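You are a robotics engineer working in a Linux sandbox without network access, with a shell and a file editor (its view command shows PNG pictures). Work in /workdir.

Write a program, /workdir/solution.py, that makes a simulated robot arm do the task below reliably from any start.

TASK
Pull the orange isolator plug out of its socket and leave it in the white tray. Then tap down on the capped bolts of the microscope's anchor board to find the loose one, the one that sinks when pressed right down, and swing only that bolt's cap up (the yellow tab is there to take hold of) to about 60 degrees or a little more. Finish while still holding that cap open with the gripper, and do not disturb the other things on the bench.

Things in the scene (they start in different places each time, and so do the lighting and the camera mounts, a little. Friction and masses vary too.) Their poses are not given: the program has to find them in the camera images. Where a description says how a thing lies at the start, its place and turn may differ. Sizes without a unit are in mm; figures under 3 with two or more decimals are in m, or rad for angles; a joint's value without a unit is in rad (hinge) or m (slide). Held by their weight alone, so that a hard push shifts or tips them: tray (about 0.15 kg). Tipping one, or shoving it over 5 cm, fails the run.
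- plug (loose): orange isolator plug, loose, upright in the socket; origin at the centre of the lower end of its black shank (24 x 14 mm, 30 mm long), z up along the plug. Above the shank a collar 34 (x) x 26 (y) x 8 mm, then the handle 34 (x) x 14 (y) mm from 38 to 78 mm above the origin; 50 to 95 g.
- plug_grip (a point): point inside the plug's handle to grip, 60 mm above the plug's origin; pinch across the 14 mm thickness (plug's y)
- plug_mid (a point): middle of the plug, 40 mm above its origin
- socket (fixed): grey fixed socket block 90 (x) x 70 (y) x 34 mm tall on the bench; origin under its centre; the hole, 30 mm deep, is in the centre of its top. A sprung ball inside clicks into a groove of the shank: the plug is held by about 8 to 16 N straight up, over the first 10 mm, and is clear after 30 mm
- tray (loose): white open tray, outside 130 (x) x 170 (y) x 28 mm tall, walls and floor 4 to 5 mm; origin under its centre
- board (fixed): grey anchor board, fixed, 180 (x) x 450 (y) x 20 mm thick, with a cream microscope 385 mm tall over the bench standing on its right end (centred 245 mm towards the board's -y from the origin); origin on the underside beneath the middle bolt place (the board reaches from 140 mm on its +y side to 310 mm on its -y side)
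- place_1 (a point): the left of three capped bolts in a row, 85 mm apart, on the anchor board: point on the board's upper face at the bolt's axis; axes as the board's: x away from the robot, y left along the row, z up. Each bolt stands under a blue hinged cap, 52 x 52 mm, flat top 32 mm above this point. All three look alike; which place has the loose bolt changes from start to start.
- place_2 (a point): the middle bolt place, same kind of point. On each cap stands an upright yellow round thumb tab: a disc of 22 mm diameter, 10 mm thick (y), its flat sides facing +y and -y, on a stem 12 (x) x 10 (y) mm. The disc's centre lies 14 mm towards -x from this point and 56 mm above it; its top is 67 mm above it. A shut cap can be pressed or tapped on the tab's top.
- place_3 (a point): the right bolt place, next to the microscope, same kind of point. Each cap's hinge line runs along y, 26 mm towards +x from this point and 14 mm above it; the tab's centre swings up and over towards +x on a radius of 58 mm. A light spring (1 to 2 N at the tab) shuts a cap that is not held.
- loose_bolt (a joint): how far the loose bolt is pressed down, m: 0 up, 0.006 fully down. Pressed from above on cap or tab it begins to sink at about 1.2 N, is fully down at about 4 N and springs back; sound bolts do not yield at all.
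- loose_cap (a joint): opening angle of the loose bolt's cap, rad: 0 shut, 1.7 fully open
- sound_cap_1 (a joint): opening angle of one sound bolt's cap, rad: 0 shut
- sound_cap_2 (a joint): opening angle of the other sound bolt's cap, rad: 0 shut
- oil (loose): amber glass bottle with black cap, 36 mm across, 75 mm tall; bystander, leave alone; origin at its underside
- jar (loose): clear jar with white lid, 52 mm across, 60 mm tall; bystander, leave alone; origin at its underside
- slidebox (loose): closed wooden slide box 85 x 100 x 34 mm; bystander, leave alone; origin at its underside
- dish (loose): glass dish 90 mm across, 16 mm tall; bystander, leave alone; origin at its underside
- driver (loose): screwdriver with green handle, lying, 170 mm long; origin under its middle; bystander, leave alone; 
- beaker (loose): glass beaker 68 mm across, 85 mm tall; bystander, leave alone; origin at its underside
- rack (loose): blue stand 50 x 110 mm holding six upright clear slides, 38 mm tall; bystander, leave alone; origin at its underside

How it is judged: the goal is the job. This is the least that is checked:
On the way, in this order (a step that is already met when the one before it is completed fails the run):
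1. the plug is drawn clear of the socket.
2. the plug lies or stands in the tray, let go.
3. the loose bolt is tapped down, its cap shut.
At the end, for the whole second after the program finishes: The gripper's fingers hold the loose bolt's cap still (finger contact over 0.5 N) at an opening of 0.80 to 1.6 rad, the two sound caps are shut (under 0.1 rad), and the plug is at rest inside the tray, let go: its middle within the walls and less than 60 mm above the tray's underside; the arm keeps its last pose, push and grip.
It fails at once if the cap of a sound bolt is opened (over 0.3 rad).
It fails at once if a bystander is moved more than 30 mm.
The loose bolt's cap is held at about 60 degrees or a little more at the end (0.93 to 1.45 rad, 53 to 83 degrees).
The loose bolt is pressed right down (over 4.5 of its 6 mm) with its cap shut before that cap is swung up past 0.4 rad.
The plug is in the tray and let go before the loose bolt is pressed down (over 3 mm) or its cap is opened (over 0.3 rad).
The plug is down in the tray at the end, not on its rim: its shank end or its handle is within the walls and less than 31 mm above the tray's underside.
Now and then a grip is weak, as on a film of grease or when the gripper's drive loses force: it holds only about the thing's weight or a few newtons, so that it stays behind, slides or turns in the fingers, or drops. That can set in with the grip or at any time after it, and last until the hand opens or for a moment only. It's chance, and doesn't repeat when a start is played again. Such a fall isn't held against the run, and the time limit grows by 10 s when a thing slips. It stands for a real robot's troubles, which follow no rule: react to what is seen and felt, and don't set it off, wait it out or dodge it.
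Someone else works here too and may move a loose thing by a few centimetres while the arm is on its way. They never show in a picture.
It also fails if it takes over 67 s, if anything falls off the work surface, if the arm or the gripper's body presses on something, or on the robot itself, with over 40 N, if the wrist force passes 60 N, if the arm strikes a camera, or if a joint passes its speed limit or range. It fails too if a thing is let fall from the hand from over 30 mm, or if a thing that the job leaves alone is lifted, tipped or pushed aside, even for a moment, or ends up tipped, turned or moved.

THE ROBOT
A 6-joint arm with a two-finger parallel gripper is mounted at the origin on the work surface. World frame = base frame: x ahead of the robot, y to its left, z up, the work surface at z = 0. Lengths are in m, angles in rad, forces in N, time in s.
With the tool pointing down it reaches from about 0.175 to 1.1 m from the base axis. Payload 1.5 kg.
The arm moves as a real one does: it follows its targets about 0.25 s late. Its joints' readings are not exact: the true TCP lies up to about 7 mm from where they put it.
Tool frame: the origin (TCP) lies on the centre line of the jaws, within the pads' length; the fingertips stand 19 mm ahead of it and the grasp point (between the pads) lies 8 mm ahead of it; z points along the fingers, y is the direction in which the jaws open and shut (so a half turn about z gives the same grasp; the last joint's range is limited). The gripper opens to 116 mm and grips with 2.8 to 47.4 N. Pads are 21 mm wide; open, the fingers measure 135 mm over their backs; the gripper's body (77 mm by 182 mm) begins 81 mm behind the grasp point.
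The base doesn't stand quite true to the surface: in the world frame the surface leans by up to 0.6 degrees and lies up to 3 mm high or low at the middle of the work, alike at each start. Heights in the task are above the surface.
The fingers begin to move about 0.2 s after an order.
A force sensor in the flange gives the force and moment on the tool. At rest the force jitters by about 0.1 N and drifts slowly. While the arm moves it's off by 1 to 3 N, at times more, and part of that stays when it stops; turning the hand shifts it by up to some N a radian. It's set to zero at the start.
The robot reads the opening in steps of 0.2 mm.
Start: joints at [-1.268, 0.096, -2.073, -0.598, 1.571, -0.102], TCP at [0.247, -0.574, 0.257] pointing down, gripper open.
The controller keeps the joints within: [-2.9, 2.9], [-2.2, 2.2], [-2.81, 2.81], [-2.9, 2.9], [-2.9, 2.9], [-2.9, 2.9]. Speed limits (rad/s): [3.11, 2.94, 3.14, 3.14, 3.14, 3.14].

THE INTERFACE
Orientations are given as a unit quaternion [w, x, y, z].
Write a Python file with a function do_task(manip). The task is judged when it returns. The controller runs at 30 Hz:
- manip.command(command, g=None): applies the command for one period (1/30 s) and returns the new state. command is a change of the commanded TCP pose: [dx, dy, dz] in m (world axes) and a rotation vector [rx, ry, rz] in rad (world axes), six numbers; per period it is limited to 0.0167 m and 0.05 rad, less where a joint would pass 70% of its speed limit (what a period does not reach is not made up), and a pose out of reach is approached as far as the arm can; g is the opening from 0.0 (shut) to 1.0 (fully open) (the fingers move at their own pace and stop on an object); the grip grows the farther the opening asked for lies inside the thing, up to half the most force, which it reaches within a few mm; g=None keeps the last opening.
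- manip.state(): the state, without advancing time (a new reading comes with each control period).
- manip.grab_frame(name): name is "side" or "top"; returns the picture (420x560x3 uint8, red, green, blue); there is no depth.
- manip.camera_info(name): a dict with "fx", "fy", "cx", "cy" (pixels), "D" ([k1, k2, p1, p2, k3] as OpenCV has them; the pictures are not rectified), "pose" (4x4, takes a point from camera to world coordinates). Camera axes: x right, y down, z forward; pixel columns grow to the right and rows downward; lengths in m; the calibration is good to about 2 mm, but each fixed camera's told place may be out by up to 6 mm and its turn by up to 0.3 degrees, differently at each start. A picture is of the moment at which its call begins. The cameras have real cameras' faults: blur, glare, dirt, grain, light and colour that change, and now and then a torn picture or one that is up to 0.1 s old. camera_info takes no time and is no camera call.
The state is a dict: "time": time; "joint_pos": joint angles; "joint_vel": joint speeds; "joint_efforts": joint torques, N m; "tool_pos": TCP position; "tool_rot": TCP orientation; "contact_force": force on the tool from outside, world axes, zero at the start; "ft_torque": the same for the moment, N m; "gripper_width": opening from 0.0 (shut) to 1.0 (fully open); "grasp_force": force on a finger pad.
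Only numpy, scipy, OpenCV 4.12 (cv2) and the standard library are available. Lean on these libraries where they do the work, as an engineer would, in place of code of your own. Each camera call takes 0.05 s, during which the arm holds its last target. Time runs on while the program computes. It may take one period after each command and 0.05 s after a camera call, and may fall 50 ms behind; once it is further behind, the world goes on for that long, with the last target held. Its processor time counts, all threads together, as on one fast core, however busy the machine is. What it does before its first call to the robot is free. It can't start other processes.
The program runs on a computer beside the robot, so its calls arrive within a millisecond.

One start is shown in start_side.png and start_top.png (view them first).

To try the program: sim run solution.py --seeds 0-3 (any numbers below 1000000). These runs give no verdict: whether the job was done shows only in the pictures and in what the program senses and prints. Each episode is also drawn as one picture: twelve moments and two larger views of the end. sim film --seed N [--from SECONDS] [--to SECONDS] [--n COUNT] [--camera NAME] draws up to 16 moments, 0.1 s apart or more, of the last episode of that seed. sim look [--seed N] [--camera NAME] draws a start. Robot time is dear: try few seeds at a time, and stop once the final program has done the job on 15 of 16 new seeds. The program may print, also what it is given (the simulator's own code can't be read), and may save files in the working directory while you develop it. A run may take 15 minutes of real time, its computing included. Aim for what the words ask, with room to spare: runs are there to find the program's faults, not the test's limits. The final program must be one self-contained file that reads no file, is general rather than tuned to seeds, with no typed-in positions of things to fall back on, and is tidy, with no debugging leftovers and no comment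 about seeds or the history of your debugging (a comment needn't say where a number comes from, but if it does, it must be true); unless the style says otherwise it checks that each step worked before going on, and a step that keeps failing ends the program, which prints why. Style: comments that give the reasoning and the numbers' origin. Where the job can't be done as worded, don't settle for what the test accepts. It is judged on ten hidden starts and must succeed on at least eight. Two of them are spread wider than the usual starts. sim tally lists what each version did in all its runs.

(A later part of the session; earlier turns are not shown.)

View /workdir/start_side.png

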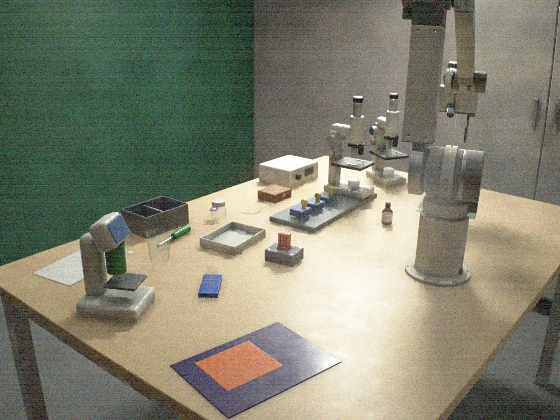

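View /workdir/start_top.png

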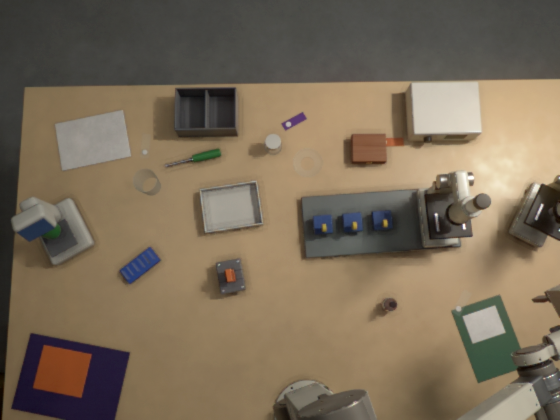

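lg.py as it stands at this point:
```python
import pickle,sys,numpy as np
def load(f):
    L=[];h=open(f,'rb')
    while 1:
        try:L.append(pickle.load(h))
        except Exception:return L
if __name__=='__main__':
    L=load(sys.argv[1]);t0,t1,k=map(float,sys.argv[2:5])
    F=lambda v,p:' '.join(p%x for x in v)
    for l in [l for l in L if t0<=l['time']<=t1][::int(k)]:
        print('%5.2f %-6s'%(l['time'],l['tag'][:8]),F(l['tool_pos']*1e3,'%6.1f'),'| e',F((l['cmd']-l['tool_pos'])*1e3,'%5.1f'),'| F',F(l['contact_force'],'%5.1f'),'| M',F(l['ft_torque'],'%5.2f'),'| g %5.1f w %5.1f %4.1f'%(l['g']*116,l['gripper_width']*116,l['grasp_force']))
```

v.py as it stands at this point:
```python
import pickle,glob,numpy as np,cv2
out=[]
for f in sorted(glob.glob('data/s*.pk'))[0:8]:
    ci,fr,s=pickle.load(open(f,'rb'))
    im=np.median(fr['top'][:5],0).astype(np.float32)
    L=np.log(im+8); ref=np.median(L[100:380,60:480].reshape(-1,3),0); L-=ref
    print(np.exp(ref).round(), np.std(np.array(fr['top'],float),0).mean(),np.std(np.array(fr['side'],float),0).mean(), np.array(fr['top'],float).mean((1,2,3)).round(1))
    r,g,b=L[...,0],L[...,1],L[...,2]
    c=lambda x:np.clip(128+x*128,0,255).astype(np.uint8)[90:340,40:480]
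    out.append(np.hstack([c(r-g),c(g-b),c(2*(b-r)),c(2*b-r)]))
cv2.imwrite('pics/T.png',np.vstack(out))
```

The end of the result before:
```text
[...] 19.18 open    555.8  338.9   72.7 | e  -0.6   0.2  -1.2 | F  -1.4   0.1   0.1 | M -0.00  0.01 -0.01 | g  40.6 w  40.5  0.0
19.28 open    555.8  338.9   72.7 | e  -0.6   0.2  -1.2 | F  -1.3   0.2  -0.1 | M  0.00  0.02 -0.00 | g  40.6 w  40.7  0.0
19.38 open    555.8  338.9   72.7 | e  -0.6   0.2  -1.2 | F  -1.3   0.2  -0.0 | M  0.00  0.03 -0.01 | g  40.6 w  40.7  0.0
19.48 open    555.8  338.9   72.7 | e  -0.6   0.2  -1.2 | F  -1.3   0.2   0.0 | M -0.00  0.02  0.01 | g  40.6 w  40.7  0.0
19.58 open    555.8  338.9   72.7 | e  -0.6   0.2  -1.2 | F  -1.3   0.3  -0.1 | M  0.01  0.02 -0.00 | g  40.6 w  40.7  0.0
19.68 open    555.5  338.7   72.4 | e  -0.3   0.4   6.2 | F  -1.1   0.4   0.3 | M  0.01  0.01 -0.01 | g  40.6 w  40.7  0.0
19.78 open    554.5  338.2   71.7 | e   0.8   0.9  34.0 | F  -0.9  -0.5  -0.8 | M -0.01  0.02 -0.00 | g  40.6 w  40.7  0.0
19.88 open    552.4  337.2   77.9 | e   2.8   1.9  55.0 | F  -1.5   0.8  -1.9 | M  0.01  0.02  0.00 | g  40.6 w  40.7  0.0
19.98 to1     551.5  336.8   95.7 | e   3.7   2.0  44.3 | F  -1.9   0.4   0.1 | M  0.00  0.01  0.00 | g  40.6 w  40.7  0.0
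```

```bash
cd /workdir; python3 lg.py exp.log 22 44 4 | cut -c1-105; cat > v.py <<'E'
import pickle,numpy as np,cv2
R=[]
for k in ('plug','pulled','tray','tap1','tap0','tap-1'):
    fr=pickle.load(open('data/e_%s.pk'%k,'rb'))
    R.append(np.hstack([cv2.resize(fr['top'][1][150:350,120:520,::-1],None,fx=2,fy=2,interpolation=cv2.INTER_CUBIC),cv2.resize(fr['side'][1][150:283,160:427,::-1],(800,400),interpolation=cv2.INTER_CUBIC)]))
cv2.imwrite('pics/T.png',np.vstack(R))
E
python3 v.py
```

View /workdir/pics/T.png

```text
22.02 to1     479.2  -58.5  126.1 | e  -4.1 -25.2  -1.1 | F  -1.4   1.0  -0.9 | M -0.01  0.02 -0.00 | g  
22.15 to1     476.5  -73.5  125.9 | e  -1.7 -11.3  -4.0 | F  -1.1  -0.2  -0.6 | M -0.02  0.03  0.01 | g  
22.28 to1     476.7  -81.2  126.5 | e  -1.9  -3.7 -22.5 | F  -1.5   1.0   0.6 | M  0.00  0.02 -0.00 | g  
22.42 to1     477.3  -84.1  118.1 | e  -2.5  -0.8 -32.0 | F  -1.5   0.3   0.9 | M  0.01  0.01 -0.00 | g  
22.55 to1     475.8  -84.6  101.4 | e  -1.0  -0.3 -18.4 | F  -0.8   0.0   0.0 | M  0.01  0.01 -0.01 | g  
22.68 to1     474.6  -84.7   90.1 | e   0.2  -0.2  -7.1 | F  -1.3   0.0   0.2 | M  0.01  0.01  0.00 | g  
22.82 to1     475.0  -85.0   86.4 | e  -0.1   0.1  -3.4 | F  -1.3   0.4  -0.2 | M  0.00  0.02 -0.00 | g  
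22.95 to1     475.3  -85.3   85.4 | e  -0.5   0.4  -2.4 | F  -1.0   0.5   0.4 | M  0.01  0.02  0.01 | g  
23.08 tap1    475.3  -85.4   84.8 | e  -0.4   0.5  -2.3 | F  -1.0   0.6  -0.0 | M  0.01  0.01 -0.00 | g  
23.22 tap1    475.2  -85.4   84.1 | e  -0.3   0.5  -2.3 | F  -0.8   0.6  -0.0 | M  0.00  0.02  0.01 | g  
23.35 tap1    475.1  -85.4   83.3 | e  -0.2   0.5  -2.1 | F  -0.9   0.4  -0.0 | M  0.01  0.02 -0.02 | g  
23.48 tap1    475.0  -85.3   82.5 | e  -0.2   0.5  -2.0 | F  -1.0   0.7  -0.2 | M  0.00  0.02 -0.01 | g  
23.62 tap1    475.0  -85.3   81.8 | e  -0.1   0.4  -2.0 | F  -1.0   0.5  -0.2 | M  0.01  0.01  0.01 | g  
23.75 tap1    475.0  -85.3   81.2 | e  -0.1   0.4  -2.0 | F  -1.1   0.6  -0.1 | M  0.01  0.02 -0.01 | g  
23.88 tap1    475.0  -85.3   80.5 | e  -0.1   0.4  -2.0 | F  -1.3   0.8   0.1 | M  0.02  0.02 -0.01 | g  
24.02 tap1    475.0  -85.3   79.8 | e  -0.1   0.4  -2.0 | F  -1.0   0.7   0.1 | M  0.01  0.02 -0.00 | g  
24.15 tap1    475.0  -85.3   79.2 | e  -0.1   0.4  -2.0 | F  -1.3   0.6  -0.1 | M  0.00  0.02 -0.01 | g  
24.28 tap1    475.0  -85.3   78.5 | e  -0.1   0.4  -2.0 | F  -1.1   0.5   0.0 | M  0.02  0.01 -0.00 | g  
24.42 tap1    475.0  -85.3   77.8 | e  -0.1   0.4  -2.0 | F  -1.4   0.6  -0.1 | M  0.02  0.01  0.01 | g  
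24.55 tap1    475.0  -85.3   77.2 | e  -0.1   0.4  -2.0 | F  -1.3   0.5  -0.1 | M  0.00  0.01  0.00 | g  
24.68 tap1    475.0  -85.3   76.5 | e  -0.1   0.4  -2.0 | F  -1.2   0.3   0.0 | M -0.00  0.01 -0.01 | g  
24.82 tap1    475.0  -85.3   75.8 | e  -0.1   0.4  -2.0 | F  -1.4   0.5   0.1 | M  0.02  0.02  0.00 | g  
24.95 tap1    475.0  -85.3   75.2 | e  -0.1   0.4  -2.0 | F  -1.2   0.5   0.1 | M  0.02  0.02  0.00 | g  
25.08 tap1    475.0  -85.3   74.5 | e  -0.1   0.4  -2.0 | F  -1.4   0.7  -0.1 | M  0.00  0.03 -0.00 | g  
25.22 tap1    475.0  -85.3   73.8 | e  -0.1   0.4  -2.0 | F  -0.9   0.7  -0.2 | M  0.01  0.02 -0.01 | g  
25.35 tap1    475.0  -85.3   73.2 | e  -0.1   0.4  -2.0 | F  -1.2   0.5  -0.1 | M  0.03  0.01 -0.00 | g  
25.48 tap1    475.0  -85.3   72.5 | e  -0.1   0.4  -2.0 | F  -1.2   0.2   0.1 | M  0.01  0.02  0.00 | g  
25.62 tap1    475.0  -85.3   71.8 | e  -0.1   0.4  -2.0 | F  -1.1   0.5  -0.2 | M  0.02  0.03  0.00 | g  
25.75 tap1    475.0  -85.3   71.2 | e  -0.1   0.4  -2.0 | F  -1.2   0.7  -0.1 | M  0.01  0.02 -0.00 | g  
25.88 tap1    475.0  -85.3   70.5 | e  -0.1   0.4  -2.0 | F  -1.2   0.4   0.3 | M  0.02  0.01 -0.01 | g  
26.02 tap1    475.0  -85.3   69.8 | e  -0.1   0.4  -2.0 | F  -1.3   0.5  -0.2 | M  0.02  0.01  0.00 | g  
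26.15 tap1    475.0  -85.3   69.2 | e  -0.1   0.4  -2.0 | F  -0.9   0.8  -0.1 | M  0.02  0.02 -0.00 | g  
26.28 tap1    475.0  -85.3   68.5 | e  -0.1   0.4  -2.0 | F  -1.2   0.6  -0.2 | M  0.02  0.01  0.00 | g  
26.42 tap1    475.0  -85.3   67.8 | e  -0.1   0.4  -2.0 | F  -1.8   0.9   1.6 | M  0.13  0.17  0.02 | g  
26.55 tap1    475.1  -85.3   67.6 | e  -0.3   0.4  -1.0 | F -11.4   2.9  16.7 | M  0.80  2.11  0.12 | g  
26.68 tap1    475.1  -85.3   67.6 | e  -0.2   0.4  -1.0 | F  -9.5   2.3  14.9 | M  0.67  1.75  0.12 | g  
26.82 tap1    475.1  -85.3   67.6 | e  -0.2   0.4  -1.0 | F  -9.4   2.6  14.8 | M  0.67  1.76  0.12 | g  
26.95 tap1    475.1  -85.3   67.6 | e  -0.2   0.4  -1.0 | F  -9.4   2.4  14.7 | M  0.67  1.75  0.12 | g  
27.08 tap1    475.1  -85.3   67.6 | e  -0.3   0.4  -1.0 | F  -9.6   2.2  14.8 | M  0.67  1.76  0.13 | g  
27.52 tap1    475.1  -85.3   67.6 | e  -0.3   0.4  -0.4 | F  -9.5   2.5  14.5 | M  0.67  1.76  0.12 | g  
27.65 tap1    475.1  -85.3   67.6 | e  -0.2   0.4  11.2 | F  -9.6   2.2  14.6 | M  0.67  1.77  0.13 | g  
27.78 tap1    473.8  -84.9   70.5 | e   1.0   0.0  27.9 | F  -1.5  -0.1  -1.2 | M  0.01  0.03 -0.00 | g  
27.92 tap1    472.9  -84.6   83.6 | e   1.9  -0.3  33.2 | F  -0.7   0.9  -1.3 | M  0.00 -0.00 -0.00 | g  
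28.05 tap1    471.6  -84.2   99.7 | e   3.3  -0.7  25.3 | F  -1.5   0.4  -0.4 | M  0.02  0.03  0.00 | g  
28.18 to0     470.6  -84.4  112.4 | e  -5.3 -20.4  12.6 | F  -0.5   0.6  -1.0 | M  0.04  0.01  0.01 | g  
28.32 to0     468.9  -94.8  120.5 | e -21.2 -46.9   4.5 | F  -0.7   1.8  -0.7 | M  0.08 -0.00 -0.02 | g  
28.45 to0     463.2 -121.0  126.7 | e -25.0 -40.6  -1.7 | F  -0.2   1.3  -0.3 | M  0.01 -0.01  0.00 | g  
28.58 to0     451.9 -145.5  127.5 | e -13.7 -16.1 -13.4 | F  -1.4  -0.0  -0.7 | M -0.04  0.04  0.00 | g  
28.72 to0     444.6 -156.8  123.5 | e  -6.3  -4.7 -29.6 | F  -1.6   0.5  -0.0 | M -0.02  0.05 -0.00 | g  
28.85 to0     441.9 -160.6  110.2 | e  -3.7  -1.0 -27.2 | F  -1.5   0.0   0.1 | M  0.00  0.01 -0.01 | g  
28.98 to0     439.7 -161.4   95.2 | e  -1.5  -0.2 -12.2 | F  -1.2  -0.0  -0.3 | M  0.01  0.02 -0.01 | g  
29.12 to0     438.9 -161.6   88.0 | e  -0.6   0.0  -5.0 | F  -1.1   0.2  -0.4 | M  0.01  0.01 -0.01 | g  
29.25 to0     438.9 -161.9   85.9 | e  -0.6   0.3  -2.9 | F  -1.3   0.9  -0.0 | M  0.01  0.02 -0.00 | g  
29.38 tap0    438.8 -162.0   85.1 | e  -0.6   0.4  -2.3 | F  -1.4   0.6   0.1 | M  0.02  0.02  0.00 | g  
29.52 tap0    438.7 -162.1   84.5 | e  -0.5   0.5  -2.3 | F  -1.1   0.4  -0.1 | M  0.01  0.01  0.00 | g  
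29.65 tap0    438.5 -162.1   83.7 | e  -0.3   0.5  -2.2 | F  -1.0   0.4  -0.2 | M  0.02  0.02 -0.01 | g  
29.78 tap0    438.4 -162.0   82.9 | e  -0.2   0.4  -2.1 | F  -0.8   0.7   0.1 | M  0.01  0.01 -0.00 | g  
29.92 tap0    438.4 -162.0   82.2 | e  -0.1   0.4  -2.0 | F  -0.8   0.5   0.5 | M  0.00  0.01  0.01 | g  
30.05 tap0    438.3 -162.0   81.5 | e  -0.1   0.4  -2.0 | F  -1.0   0.4   0.2 | M  0.01  0.02  0.00 | g  
30.18 tap0    438.3 -162.0   80.8 | e  -0.1   0.4  -2.0 | F  -1.2   0.4   0.3 | M  0.01  0.01 -0.00 | g  
30.32 tap0    438.3 -162.0   80.2 | e  -0.1   0.4  -2.0 | F  -1.2   0.0   0.3 | M  0.01  0.01  0.00 | g  
30.45 tap0    438.3 -162.0   79.5 | e  -0.1   0.4  -2.0 | F  -0.9   0.1   0.0 | M  0.01  0.00 -0.00 | g  
30.58 tap0    438.3 -162.0   78.8 | e  -0.1   0.4  -2.0 | F  -1.1   0.1   0.0 | M  0.01  0.02  0.00 | g  
30.72 tap0    438.3 -162.0   78.2 | e  -0.1   0.4  -2.0 | F  -1.4   0.6   0.2 | M  0.01  0.02  0.01 | g  
30.85 tap0    438.3 -162.0   77.5 | e  -0.1   0.4  -2.0 | F  -1.3   0.3   0.1 | M  0.02  0.02  0.00 | g  
30.98 tap0    438.3 -162.0   76.8 | e  -0.1   0.4  -2.0 | F  -1.4   0.4   0.3 | M -0.00  0.01 -0.00 | g  
31.12 tap0    438.3 -162.0   76.2 | e  -0.1   0.4  -2.0 | F  -1.4   0.2   0.1 | M -0.00  0.01 -0.00 | g  
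31.25 tap0    438.3 -162.0   75.5 | e  -0.1   0.4  -2.0 | F  -1.3   0.5   0.1 | M  0.01  0.02 -0.00 | g  
31.38 tap0    438.3 -162.0   74.8 | e  -0.1   0.4  -2.0 | F  -0.9   0.6  -0.2 | M  0.01  0.02  0.00 | g  
31.52 tap0    438.3 -162.0   74.2 | e  -0.1   0.4  -2.0 | F  -1.1   0.6   0.0 | M  0.01  0.01 -0.01 | g  
31.65 tap0    438.3 -162.0   73.5 | e  -0.1   0.4  -2.0 | F  -1.4   0.5   0.2 | M  0.01  0.01 -0.00 | g  
31.78 tap0    438.3 -162.0   72.8 | e  -0.1   0.4  -2.0 | F  -1.1   0.4   0.0 | M  0.00  0.02  0.01 | g  
31.92 tap0    438.3 -162.0   72.2 | e  -0.1   0.4  -2.0 | F  -0.9   0.4  -0.2 | M  0.01  0.02  0.00 | g  
32.05 tap0    438.3 -162.0   71.5 | e  -0.1   0.4  -2.0 | F  -1.1   0.6  -0.1 | M  0.01  0.02  0.00 | g  
32.18 tap0    438.3 -162.0   70.8 | e  -0.1   0.4  -2.0 | F  -1.2   0.6  -0.2 | M  0.00  0.01  0.01 | g  
32.32 tap0    438.3 -162.0   70.2 | e  -0.1   0.4  -2.0 | F  -1.2   0.3  -0.2 | M  0.01  0.02 -0.01 | g  
32.45 tap0    438.3 -162.0   69.5 | e  -0.1   0.4  -2.0 | F  -1.3   0.2   0.0 | M  0.02  0.02 -0.01 | g  
32.58 tap0    438.3 -162.0   68.8 | e  -0.1   0.4  -2.0 | F  -1.2   0.2  -0.4 | M  0.02  0.02 -0.00 | g  
32.72 tap0    438.3 -162.0   68.2 | e  -0.1   0.4  -2.0 | F  -1.5   0.4   0.1 | M  0.01  0.03 -0.00 | g  
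32.85 tap0    438.4 -162.0   67.5 | e  -0.2   0.4  -2.0 | F  -2.1   0.9   1.3 | M  0.17  0.14  0.02 | g  
32.98 tap0    438.4 -162.0   66.9 | e  -0.2   0.4  -2.0 | F  -2.0   1.1   1.5 | M  0.21  0.17  0.02 | g  
33.12 tap0    438.4 -162.0   66.2 | e  -0.2   0.4  -2.0 | F  -2.0   1.5   2.3 | M  0.25  0.17  0.04 | g  
33.25 tap0    438.4 -162.0   65.5 | e  -0.2   0.4  -2.0 | F  -1.9   1.6   2.2 | M  0.28  0.19  0.02 | g  
33.38 tap0    438.4 -162.0   64.9 | e  -0.2   0.4  -2.0 | F  -2.2   1.5   2.4 | M  0.31  0.20  0.04 | g  
33.52 tap0    438.4 -162.0   64.2 | e  -0.2   0.4  -2.0 | F  -2.1   1.5   2.8 | M  0.33  0.21  0.04 | g  
33.65 tap0    438.4 -162.0   63.5 | e  -0.2   0.4  -2.0 | F  -2.2   1.8   3.0 | M  0.37  0.21  0.03 | g  
33.78 tap0    438.4 -162.0   62.9 | e  -0.2   0.4  -2.0 | F  -2.3   2.0   3.0 | M  0.41  0.23  0.03 | g  
33.92 tap0    438.4 -162.0   62.2 | e  -0.2   0.4  -2.0 | F  -2.2   2.0   3.1 | M  0.42  0.23  0.04 | g  
34.05 tap0    438.4 -162.0   61.6 | e  -0.2   0.4  -2.1 | F  -2.8   2.8   5.6 | M  0.61  0.31  0.05 | g  
34.18 tap0    438.6 -162.0   61.3 | e  -0.4   0.4  -0.9 | F  -7.3   6.2  14.9 | M  1.57  1.26  0.15 | g  
34.32 tap0    438.6 -162.0   61.3 | e  -0.4   0.4  -0.9 | F  -7.4   6.6  14.9 | M  1.61  1.30  0.15 | g  
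34.45 tap0    438.6 -162.0   61.3 | e  -0.4   0.4  -0.9 | F  -7.3   6.5  15.0 | M  1.62  1.30  0.15 | g  
34.58 tap0    438.6 -162.0   61.3 | e  -0.4   0.4  -0.9 | F  -7.7   6.4  15.1 | M  1.61  1.30  0.14 | g  
34.72 tap0    438.6 -162.0   61.3 | e  -0.4   0.4  -0.9 | F  -7.5   6.5  14.9 | M  1.60  1.29  0.16 | g  
35.15 tap0    438.6 -162.0   61.3 | e  -0.4   0.4  -0.4 | F  -7.5   6.5  14.9 | M  1.61  1.30  0.14 | g  
35.28 tap0    438.6 -162.0   61.3 | e  -0.4   0.4  10.1 | F  -7.4   6.4  14.8 | M  1.59  1.29  0.14 | g  
35.42 tap0    438.1 -161.9   64.3 | e   0.1   0.3  25.8 | F   0.8  -0.3   1.9 | M -0.10 -0.50 -0.06 | g  
35.55 tap0    436.7 -161.1   75.9 | e   1.5  -0.5  33.8 | F  -1.7   1.0  -0.2 | M  0.01  0.02  0.00 | g  
35.68 tap0    435.8 -160.6   92.3 | e   2.5  -1.0  30.7 | F  -0.2   0.6   0.1 | M  0.01  0.01 -0.01 | g  
35.82 to-1    434.1 -159.7  106.6 | e   1.4  -7.5  18.4 | F  -1.0   0.6  -0.0 | M  0.02  0.02  0.01 | g  
35.95 to-1    433.5 -163.5  116.6 | e -13.6 -36.4   8.4 | F  -1.2   1.9   0.5 | M  0.09 -0.01  0.01 | g  
36.08 to-1    427.5 -182.0  121.8 | e -23.2 -50.6   3.2 | F  -0.6   2.5   0.5 | M  0.05 -0.01 -0.00 | g  
36.22 to-1    415.0 -208.4  122.9 | e -13.5 -29.9  -1.0 | F  -1.1   0.3  -0.2 | M -0.03  0.04 -0.02 | g  
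36.35 to-1    405.9 -226.4  122.7 | e  -4.3 -11.9 -18.7 | F  -1.5   0.2   0.4 | M -0.02  0.05  0.00 | g  
36.48 to-1    404.5 -235.1  116.3 | e  -2.9  -3.2 -30.2 | F  -1.4  -0.4   1.0 | M -0.02  0.02  0.01 | g  
36.62 to-1    404.5 -238.6  102.0 | e  -2.9   0.3 -19.0 | F  -2.4   0.7   0.2 | M -0.00  0.01 -0.00 | g  
36.75 to-1    404.6 -240.1   92.0 | e  -3.0   1.8  -9.0 | F  -1.1  -0.0  -0.3 | M -0.00 -0.01 -0.01 | g  
36.88 to-1    403.6 -239.8   87.6 | e  -2.0   1.4  -4.6 | F  -1.3   0.1   0.1 | M  0.02  0.01  0.02 | g  
37.02 to-1    402.6 -239.2   85.7 | e  -1.0   0.9  -2.7 | F  -1.0   0.5   0.0 | M  0.02  0.01 -0.00 | g  
37.15 tap-1   402.3 -239.0   84.9 | e  -0.7   0.7  -2.4 | F  -0.7   0.4   0.2 | M  0.02  0.01 -0.01 | g  
37.28 tap-1   402.0 -239.0   84.2 | e  -0.5   0.7  -2.4 | F  -1.0   0.5   0.0 | M  0.01 -0.01  0.01 | g  
37.42 tap-1   401.8 -238.9   83.3 | e  -0.3   0.6  -2.2 | F  -1.1   0.5   0.4 | M  0.01  0.00 -0.00 | g  
37.55 tap-1   401.7 -238.8   82.6 | e  -0.1   0.5  -2.1 | F  -0.5   0.1  -0.0 | M  0.01  0.01 -0.01 | g  
37.68 tap-1   401.7 -238.8   81.8 | e  -0.1   0.5  -2.0 | F  -0.8   0.4   0.0 | M  0.00 -0.00 -0.01 | g  
37.82 tap-1   401.7 -238.8   81.2 | e  -0.1   0.5  -2.0 | F  -1.1   0.4   0.1 | M  0.00  0.01 -0.01 | g  
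37.95 tap-1   401.7 -238.8   80.5 | e  -0.1   0.5  -2.0 | F  -1.3   0.6  -0.2 | M  0.00  0.03  0.00 | g  
38.08 tap-1   401.7 -238.8   79.8 | e  -0.1   0.5  -2.0 | F  -1.3   0.3   0.0 | M  0.01  0.01 -0.01 | g  
38.22 tap-1   401.7 -238.8   79.2 | e  -0.1   0.5  -2.0 | F  -1.2   0.1   0.1 | M -0.00  0.01 -0.01 | g  
38.35 tap-1   401.7 -238.8   78.5 | e  -0.1   0.5  -2.0 | F  -1.3   0.4   0.0 | M  0.00  0.01 -0.00 | g  
38.48 tap-1   401.7 -238.8   77.8 | e  -0.1   0.5  -2.0 | F  -1.1   0.2   0.2 | M -0.01  0.01 -0.01 | g  
38.62 tap-1   401.7 -238.8   77.2 | e  -0.1   0.5  -2.0 | F  -1.0  -0.1   0.2 | M  0.01  0.01  0.00 | g  
38.75 tap-1   401.7 -238.8   76.5 | e  -0.1   0.5  -2.0 | F  -1.1   0.4  -0.1 | M  0.02  0.00 -0.01 | g  
38.88 tap-1   401.7 -238.7   75.8 | e  -0.1   0.4  -2.0 | F  -1.3   0.1   0.3 | M -0.00  0.01  0.00 | g  
39.02 tap-1   401.7 -238.7   75.2 | e  -0.1   0.4  -2.0 | F  -1.1   0.5   0.1 | M  0.02  0.00 -0.01 | g  
39.15 tap-1   401.7 -238.7   74.5 | e  -0.1   0.4  -2.0 | F  -1.2   0.4   0.4 | M  0.01  0.00 -0.01 | g  
39.28 tap-1   401.7 -238.7   73.8 | e  -0.1   0.4  -2.0 | F  -1.2   0.7   0.1 | M  0.00  0.00 -0.00 | g  
39.42 tap-1   401.7 -238.7   73.2 | e  -0.1   0.4  -2.0 | F  -1.3   0.6   0.1 | M  0.02  0.01 -0.01 | g  
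39.55 tap-1   401.7 -238.7   72.5 | e  -0.1   0.4  -2.0 | F  -1.1   0.8   0.3 | M  0.01  0.01 -0.01 | g  
39.68 tap-1   401.7 -238.7   71.8 | e  -0.1   0.4  -2.0 | F  -1.4   0.6   0.9 | M  0.00  0.00  0.00 | g  
39.82 tap-1   401.7 -238.7   71.2 | e  -0.1   0.4  -2.0 | F  -1.5   0.7   0.5 | M  0.02  0.00 -0.00 | g  
39.95 tap-1   401.7 -238.7   70.5 | e  -0.1   0.4  -2.0 | F  -1.5   0.4   0.4 | M  0.00  0.02 -0.01 | g  
40.08 tap-1   401.7 -238.7   69.8 | e  -0.1   0.4  -2.0 | F  -1.1   0.5   0.2 | M -0.01  0.02  0.01 | g  
40.22 tap-1   401.7 -238.7   69.2 | e  -0.1   0.4  -2.0 | F  -1.3   0.4   0.3 | M  0.01  0.01 -0.01 | g  
40.35 tap-1   401.7 -238.7   68.5 | e  -0.1   0.4  -2.0 | F  -1.4   0.1  -0.1 | M -0.01  0.02  0.00 | g  
40.48 tap-1   401.7 -238.7   67.8 | e  -0.1   0.4  -2.0 | F  -1.4  -0.0   0.1 | M  0.01  0.01 -0.00 | g  
40.62 tap-1   401.8 -238.7   67.3 | e  -0.3   0.4  -1.0 | F  -8.1   5.5  13.2 | M  1.53  1.28  0.18 | g  
40.75 tap-1   401.8 -238.7   67.3 | e  -0.2   0.4  -1.0 | F  -8.4   5.6  16.0 | M  1.57  1.37  0.19 | g  
40.88 tap-1   401.8 -238.7   67.3 | e  -0.2   0.4  -1.0 | F  -8.6   5.7  15.8 | M  1.57  1.37  0.19 | g  
41.02 tap-1   401.8 -238.7   67.3 | e  -0.3   0.4  -1.0 | F  -8.3   5.7  15.9 | M  1.58  1.39  0.20 | g  
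41.15 tap-1   401.8 -238.7   67.3 | e  -0.3   0.4  -1.0 | F  -8.5   5.6  15.8 | M  1.56  1.37  0.19 | g  
41.28 tap-1   401.8 -238.7   67.3 | e  -0.3   0.4  -1.0 | F  -8.3   5.5  16.0 | M  1.57  1.40  0.19 | g  
41.72 tap-1   401.8 -238.7   67.3 | e  -0.2   0.4   3.9 | F  -8.4   5.7  15.9 | M  1.56  1.38  0.19 | g  
41.85 tap-1   401.7 -238.6   68.0 | e  -0.1   0.3  20.0 | F  -1.0  -0.2   0.0 | M  0.00 -0.01 -0.01 | g  
41.98 tap-1   400.2 -237.4   75.6 | e   1.4  -0.9  32.6 | F  -1.0   0.3  -0.9 | M  0.02  0.02 -0.01 | g  
42.12 tap-1   399.5 -236.9   91.5 | e   2.1  -1.4  31.3 | F  -0.7   0.9  -0.1 | M  0.02  0.01 -0.00 | g
```

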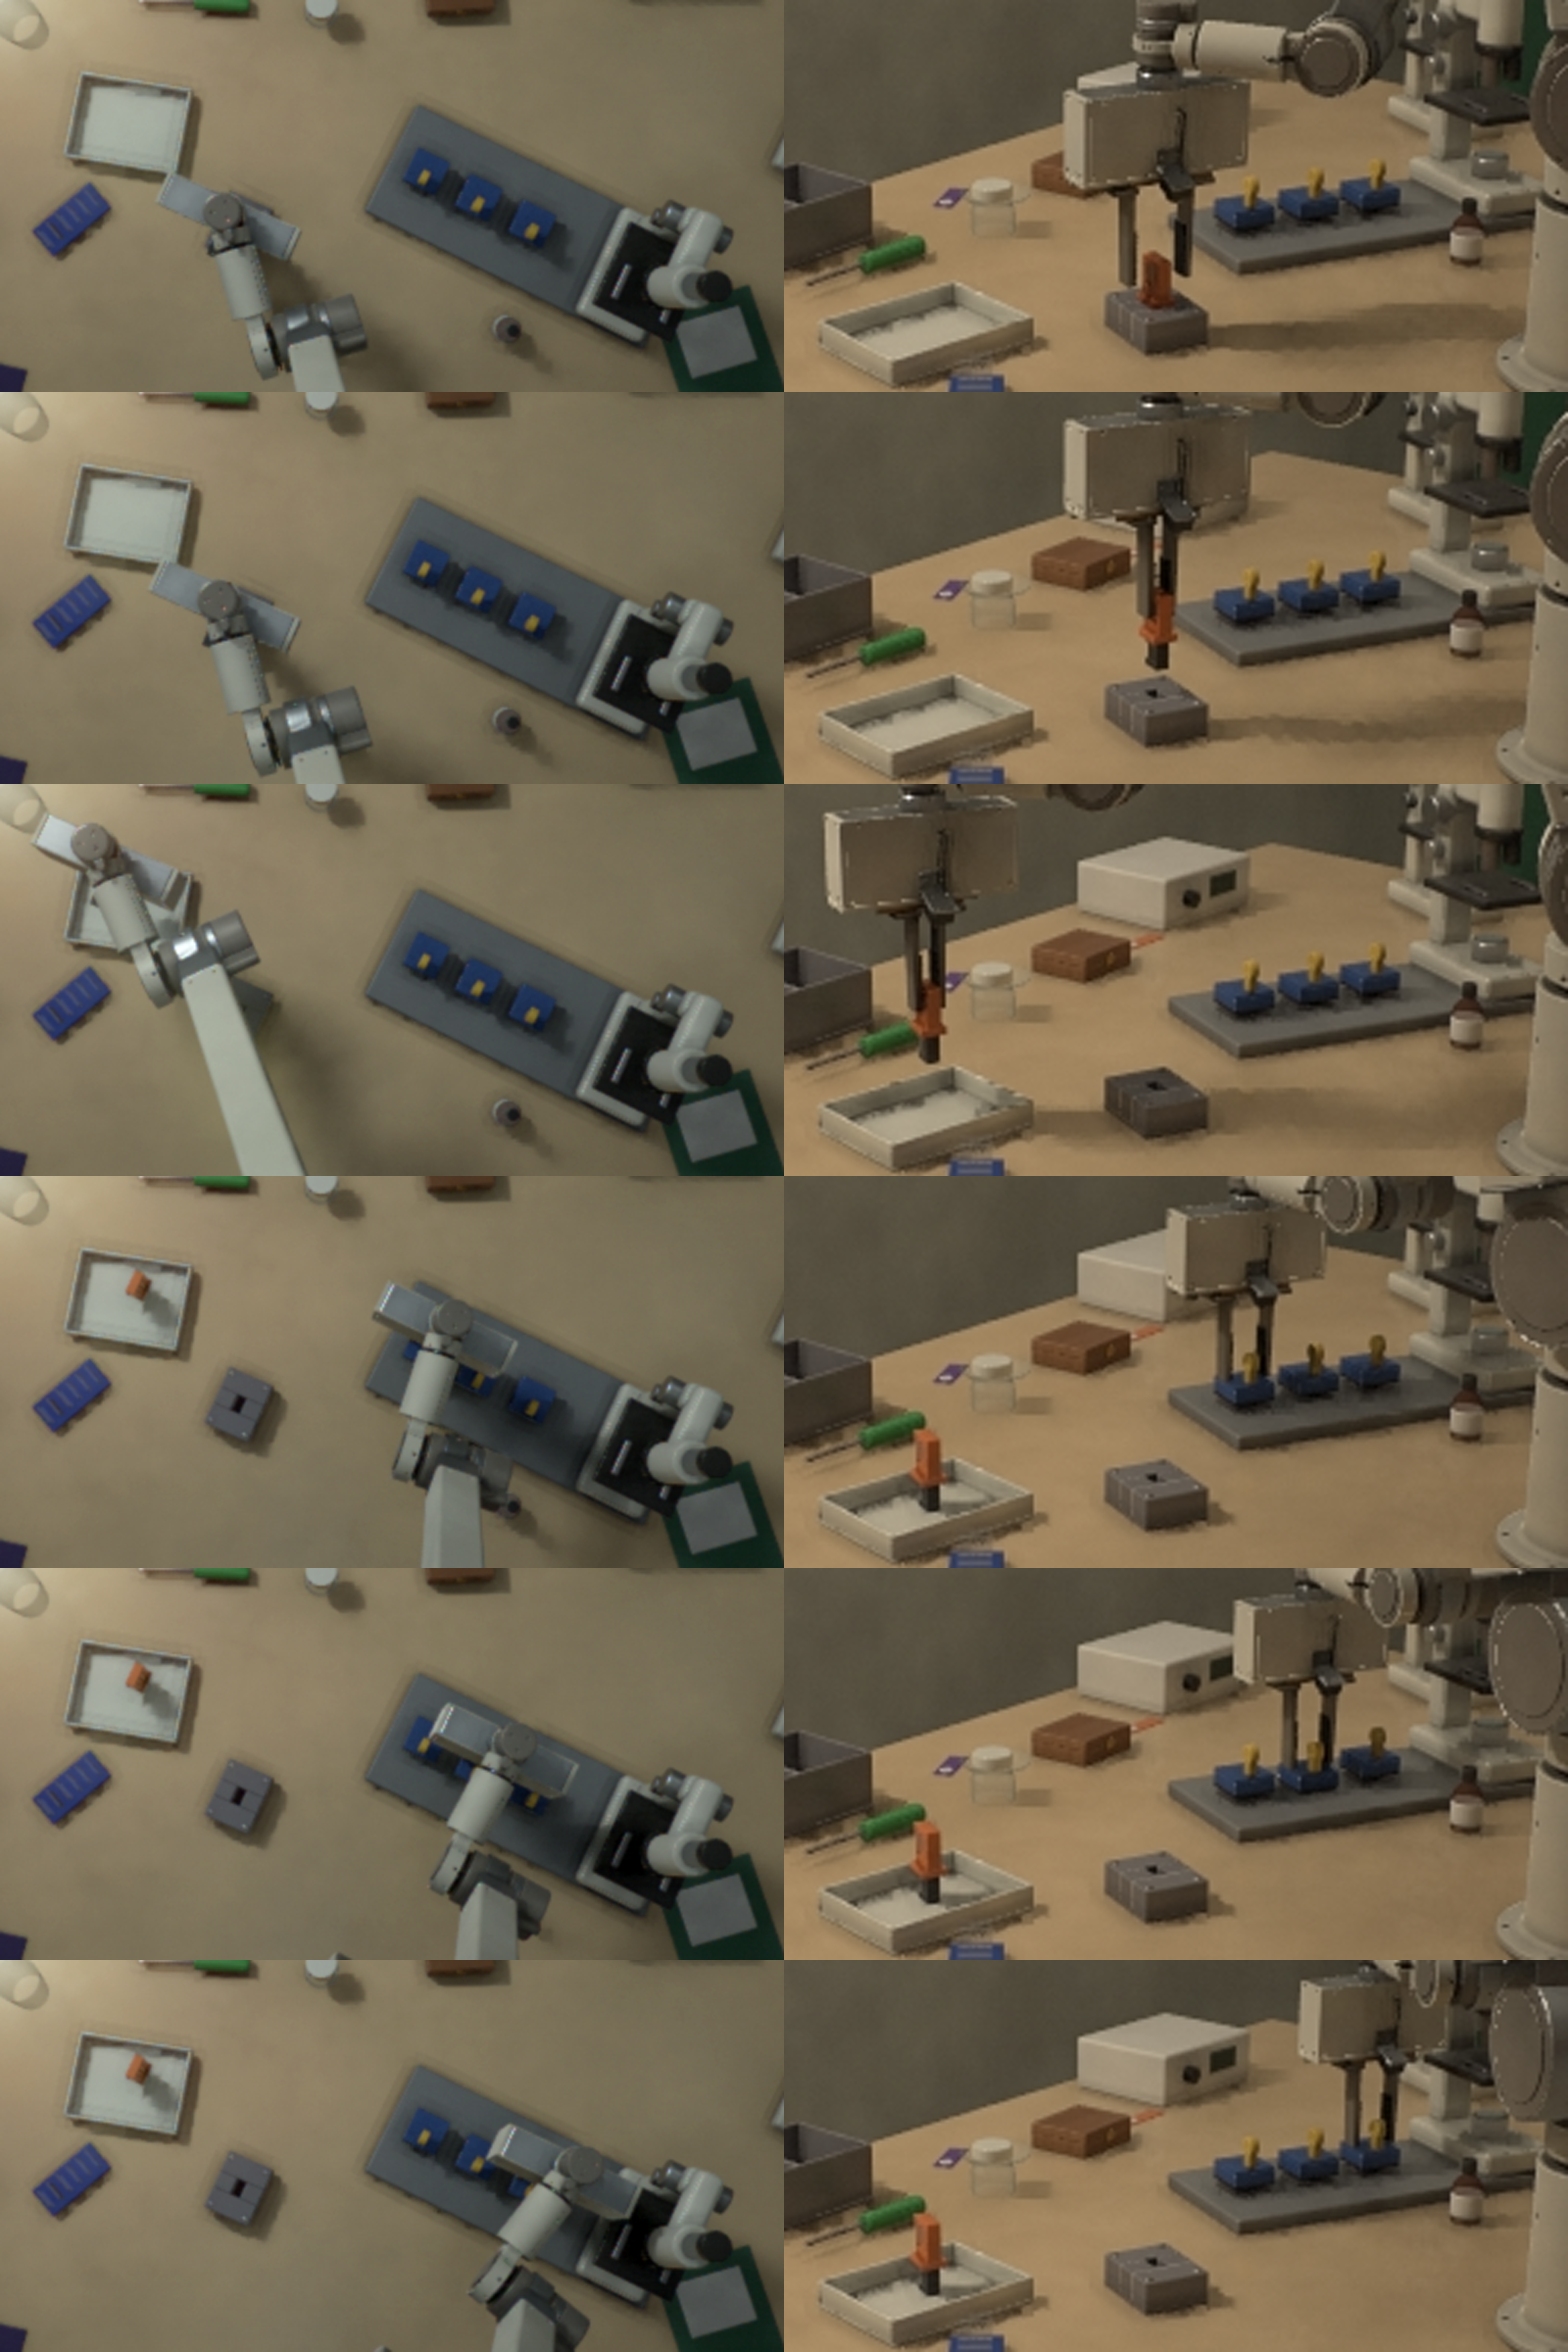

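```bash
cd /workdir; sed -i '/DEBUG/d' p_vision.py; cat > p_arm.py <<'E'


# =============================== Moving ===============================

RATE = 30.0
STROKE = 0.116
TIP = 0.019                              # fingertips ahead of the TCP
GRASP = 0.008                            # grasp point ahead of the TCP
PAD_WIDTH = 0.021
UP = np.array([0.0, 0.0, 1.0])


class Arm:
    """Moves the hand, always pointing down; `pos` and `rot` are the commanded pose."""

    def __init__(self, manip):
        self.manip = manip
        self.state = manip.state()
        self.forces = [self.state["contact_force"]]
        self.opening = STROKE
        self.adopt_pose()

    def adopt_pose(self):
        self.pos = np.array(self.state["tool_pos"])
        self.rot = Rotation.from_quat(np.roll(self.state["tool_rot"], -1))

    @property
    def tcp(self):
        return np.array(self.state["tool_pos"])

    @property
    def width(self):
        return self.state["gripper_width"] * STROKE

    @property
    def axes(self):
        return self.rot.as_matrix().T

    def force(self, periods=1):
        return np.mean(self.forces[-periods:], axis=0)

    def step(self, pos=None, rot=None):
        pos = self.pos if pos is None else np.array(pos, float)
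        rot = self.rot if rot is None else rot
        change = np.r_[pos - self.pos, (rot * self.rot.inv()).as_rotvec()]
        self.state = self.manip.command(change, float(np.clip(self.opening / STROKE, 0, 1)))
        self.pos, self.rot = pos, rot
        self.forces.append(self.state["contact_force"])

    def wait(self, seconds):
        for _ in range(round(seconds * RATE)):
            self.step()

    def move(self, goal, yaw=None, speed=0.3, stop=None):
        """Straight, eased move with the given peak speed. False if stop() cut it short."""
        pos, rot = self.pos, self.rot
        shift = np.asarray(goal, float) - pos
        spin = np.zeros(3) if yaw is None else (Rotation.from_euler("xz", [np.pi, yaw]) * rot.inv()).as_rotvec()
        # The easing peaks at 1.5 times its mean rate; 1.2 rad/s is within the 0.05 rad a period.
        seconds = max(1.5 * np.linalg.norm(shift) / speed, 1.5 * np.linalg.norm(spin) / 1.2, 0.25)
        for u in np.linspace(0, 1, int(seconds * RATE) + 2)[1:]:
            u = u * u * (3 - 2 * u)
            self.step(pos + u * shift, Rotation.from_rotvec(u * spin) * rot)
            if stop and stop():
                return False
        return True

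    def settle(self, tolerance=0.002):
        """Waits until the lagging arm has caught up with its target."""
        for _ in range(2):
            for _ in range(round(1.5 * RATE)):
                self.step()
                if np.linalg.norm(self.tcp - self.pos) < tolerance:
                    return
            if np.linalg.norm(self.force(5)) > 15:
                break
            # The controller drops what a period does not reach: ask for the rest again.
            goal, heading = self.pos, self.axes[0]
            self.adopt_pose()
            self.move(goal, np.arctan2(heading[1], heading[0]), speed=0.05)
        raise Failure("the arm does not reach its target")

    def set_opening(self, opening):
        """Opens or shuts the fingers in free space and waits for them."""
        self.opening = opening
        for _ in range(round(1.5 * RATE)):
            self.step()
            if abs(self.width - opening) < 0.002:
                return
        raise Failure("the fingers do not reach their opening")

    def feel(self, direction, reach, speed, force, stop=None):
        """Creeps along `direction` until resisted by `force`; the TCP there, or None.

        The arm is stiff (some 20 N/mm) and runs 0.25 s behind its target, so the speed is kept
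        low and the target is taken back at once on contact.
        """
        zero = self.force(5)
        for _ in range(round(reach / speed * RATE)):
            self.step(self.pos + direction * speed / RATE)
            if (zero - self.force()) @ direction > force:
                contact = self.tcp
                self.step(self.pos + direction * ((contact - self.pos) @ direction))
                return contact
            if stop and stop():
                break
        return None

    def centre_on(self, thickness):
        """Centres the open jaws on a fixed blade without loading it; returns the shift made.

        The jaws creep shut until one finger touches. The gap left at that moment is twice
        the offset, and the push on that finger tells the side.
        """
        zero, across = self.force(5), self.axes[1]
        self.opening = self.width
        while True:
            self.opening -= 0.018 / RATE
            self.step()
            push = (self.force(2) - zero) @ across
            if abs(push) > 1.5 or self.state["grasp_force"] > 3:
                break
            if self.width < thickness - 0.003:
                raise Failure("nothing between the fingers")
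        gap = max(self.width - thickness, 0.0)
        self.opening = self.width + 0.002
        shift = np.sign(push) * across * gap / 2
        self.move(self.pos + shift, speed=0.04)
        self.settle()
        return shift

    def grip(self, opening=0.0):
        """Shuts the fingers and waits until they have stopped."""
        self.opening = opening
        self.wait(0.3)
        for _ in range(round(1.5 * RATE)):
            before = self.width
            self.wait(0.1)
            if abs(self.width - before) < 0.0005:
                return

    def holds(self, thickness):
        return self.width > thickness - 0.003
E
cat > p_task0.py <<'E'

def do_task(manip):
    arm = Arm(manip)
    v = View(manip,'top'); so=find_socket(v); b=find_board(v); tr=find_tray(v); note('so',so,b,tr); View(manip,'side')
    arm.move([*arm.pos[:2],.45],speed=.45); arm.opening=.056
    arm.move([*so[:2],.45],so[2],speed=.45); arm.move([*so[:2],.12],speed=.45); arm.settle(.01)
    tag('probe'); X=turn(so[2])[:,0]; c=np.r_[so[:2],0]; r=[]
    if CAL:
      arm.opening=0
      for sg in (1,-1):
        arm.move(c+sg*X*.072+UP*.125); arm.settle(.005); arm.move(c+sg*X*.072+UP*.036,speed=.15); arm.settle(); r.append(arm.feel(-sg*X,.035,.008,2.5)); arm.move(arm.pos+sg*X*.005); arm.move([*arm.pos[:2],.125])
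      note('span',(r[0]-r[1])@X, ((r[0]+r[1])/2-c)@X); arm.opening=.056; arm.move(c+UP*.125); arm.settle()
    arm.move([*so[:2],.072],speed=.15); arm.settle()
    tag('centre'); sh=arm.centre_on(.014); note('shift',sh); tag('grip'); arm.grip()
    tag('pull'); arm.move(arm.pos+UP*.064,speed=.06); arm.settle(.005); View(manip,'top');View(manip,'side')
    tag('carry'); arm.move([*tr[:2],arm.pos[2]],speed=.25); arm.move([*tr[:2],.105],speed=.15); arm.settle(.003)
    tag('lower'); note(arm.feel(-UP,.045,.014,3)); arm.wait(.2); tag('open'); arm.set_opening(.04); arm.move([*arm.pos[:2],.14],speed=.2)
    R=turn(b[2]); o=np.r_[b[:2],0]+sh
    tag('board'); arm.opening=.05; p=o+R@[-.007,PITCH,0]; arm.move(p+UP*.14,b[2]); arm.settle(.005); View(manip,'top'); View(manip,'side'); arm.move(p+UP*.083,speed=.15); arm.settle()
    tag('centre'); sh=arm.centre_on(.010); note('shift',sh); o+=sh; arm.opening=.026; z=[]
    for k in (1,0,-1):
        tag('tap%d'%k); p=o+R@[-.007,k*PITCH,0]
        if z:
            arm.move([*arm.pos[:2],z[0]+.05],speed=.25); arm.move(p+UP*(z[0]+.05)); arm.settle(.004); arm.move(p+UP*(max(z)+(.009 if len(z)==1 else .003)),speed=.15); arm.settle()
        z.append(arm.feel(-UP,.03,.006,7)[2]); note(z)
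        if np.ptp(z)>.0035: break
    k=(1,0,-1)[np.argmin(z)]; dz=max(z)-TIP-CAP_TOP; o[2]=dz; p=o+R@[0,k*PITCH,0]; X=R[:,0]
    tag('xprobe'); arm.move([*arm.pos[:2],max(z)+.05],speed=.25); arm.opening=0
    s=p+R@TAB+GRASP*UP+X*(.0215+.016); arm.move([*s[:2],arm.pos[2]]); arm.settle(.004); arm.move(s,speed=.15); arm.settle()
    c=arm.feel(-X,.035,.008,2.5); dx=(c-(p+R@TAB))@X-.0215; note('dx',dx,'dz',dz); p=p+dx*X
    arm.move(arm.pos+X*.004); arm.set_opening(.026); g=p+R@TAB+GRASP*UP; arm.move(g,speed=.1); arm.settle(); tag('c2'); note(arm.centre_on(.01)); p=p+(arm.pos-g)
    tag('grip'); arm.grip(GR); note(arm.width,arm.state['grasp_force'])
    a0=0
    for a1 in (45,56,68):
        tag('swing')
        for u in np.linspace(0,1,int((a1-a0)*1.3)+8):
            a=np.radians(a0+(a1-a0)*u*u*(3-2*u)); arm.step(p+R@(HINGE+Rotation.from_rotvec([0,a,0]).apply(TAB-HINGE))+GRASP*UP)
        a0=a1; arm.wait(.6); View(manip,'side'); View(manip,'top')
E
cat > p_dev.py <<'E'

import pickle as _pk, os as _os, sys as _sys
_T=['']
def tag(t): _T[0]=t
def note(*a):
    with np.printoptions(precision=4,suppress=True): print('%.1f'%_W.m.state()['time'],*a)
class _Wrap:
    def __init__(s,m):
        s.m=m; s.cmd=m.state()['tool_pos'].copy(); s.g=1
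        s.id='%d'%(m.camera_info('top')['pose'][:3,3]@[1e5,3e5,7e3]); print('id',s.id)
        s.fh=open('/workdir/logs/%s.log'%s.id,'wb',buffering=0); s.fi=open('/workdir/logs/%s.img'%s.id,'wb',buffering=0)
        s.fi.write(_pk.dumps({n:m.camera_info(n) for n in ('top','side')}))
    def state(s): return s.m.state()
    def camera_info(s,n): return s.m.camera_info(n)
    def grab_frame(s,n):
        st=s.m.state(); f=s.m.grab_frame(n); s.fi.write(_pk.dumps((n,st,f))); return f
    def command(s,c,g=None):
        s.cmd=s.cmd+c[:3]; s.g=g
        g=globals().get('_hook',lambda s,g:g)(s,g)
        st=s.m.command(c,g); s.fh.write(_pk.dumps(dict(st,cmd=s.cmd,tag=_T[0] or _sys._getframe(2).f_code.co_name,g=s.g))); return st
_real=do_task
def do_task(m):
    global _W
    _W=_Wrap(m); _real(_W)
E
mkdir -p logs; (cat p_vision.py p_arm.py p_task0.py p_dev.py; echo "CAL=True;GR=0.009") > exp.py; sim run exp.py --seeds 0-0
```

```text
seed 0: ran (58.57 s, 0.13 s of it while the program computed)
  peaks (forces smoothed over 0.04 s; joint_speed as a share of its limit): {'wrist_N': 23.89, 'joint_speed': 0.33}
  printed:
    id 59983
    0.3 so [ 0.5286  0.1669 -0.3911] [ 0.4876 -0.0833  0.2207] [0.55   0.3962 0.0467]
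    15.9 span 0.11086831658608995 -0.0055707438566556635
    20.2 shift [-0.0021 -0.005   0.    ]
    27.6 [0.5505 0.3959 0.0704]
    35.3 shift [-0.0008  0.0034 -0.    ]
    39.3 [np.float64(0.06161395325457833)]
    42.4 [np.float64(0.06161395325457833), np.float64(0.06772652814036607)]
    47.6 dx -0.0058665574030079826 dz -0.0032734718596339335
    50.5 [-0.      0.0002 -0.    ]
    50.9 0.009878296845371488 23.70000332593918
seed 0 drawn, picture: /workdir/pics/film_11_0.png
1 run
```

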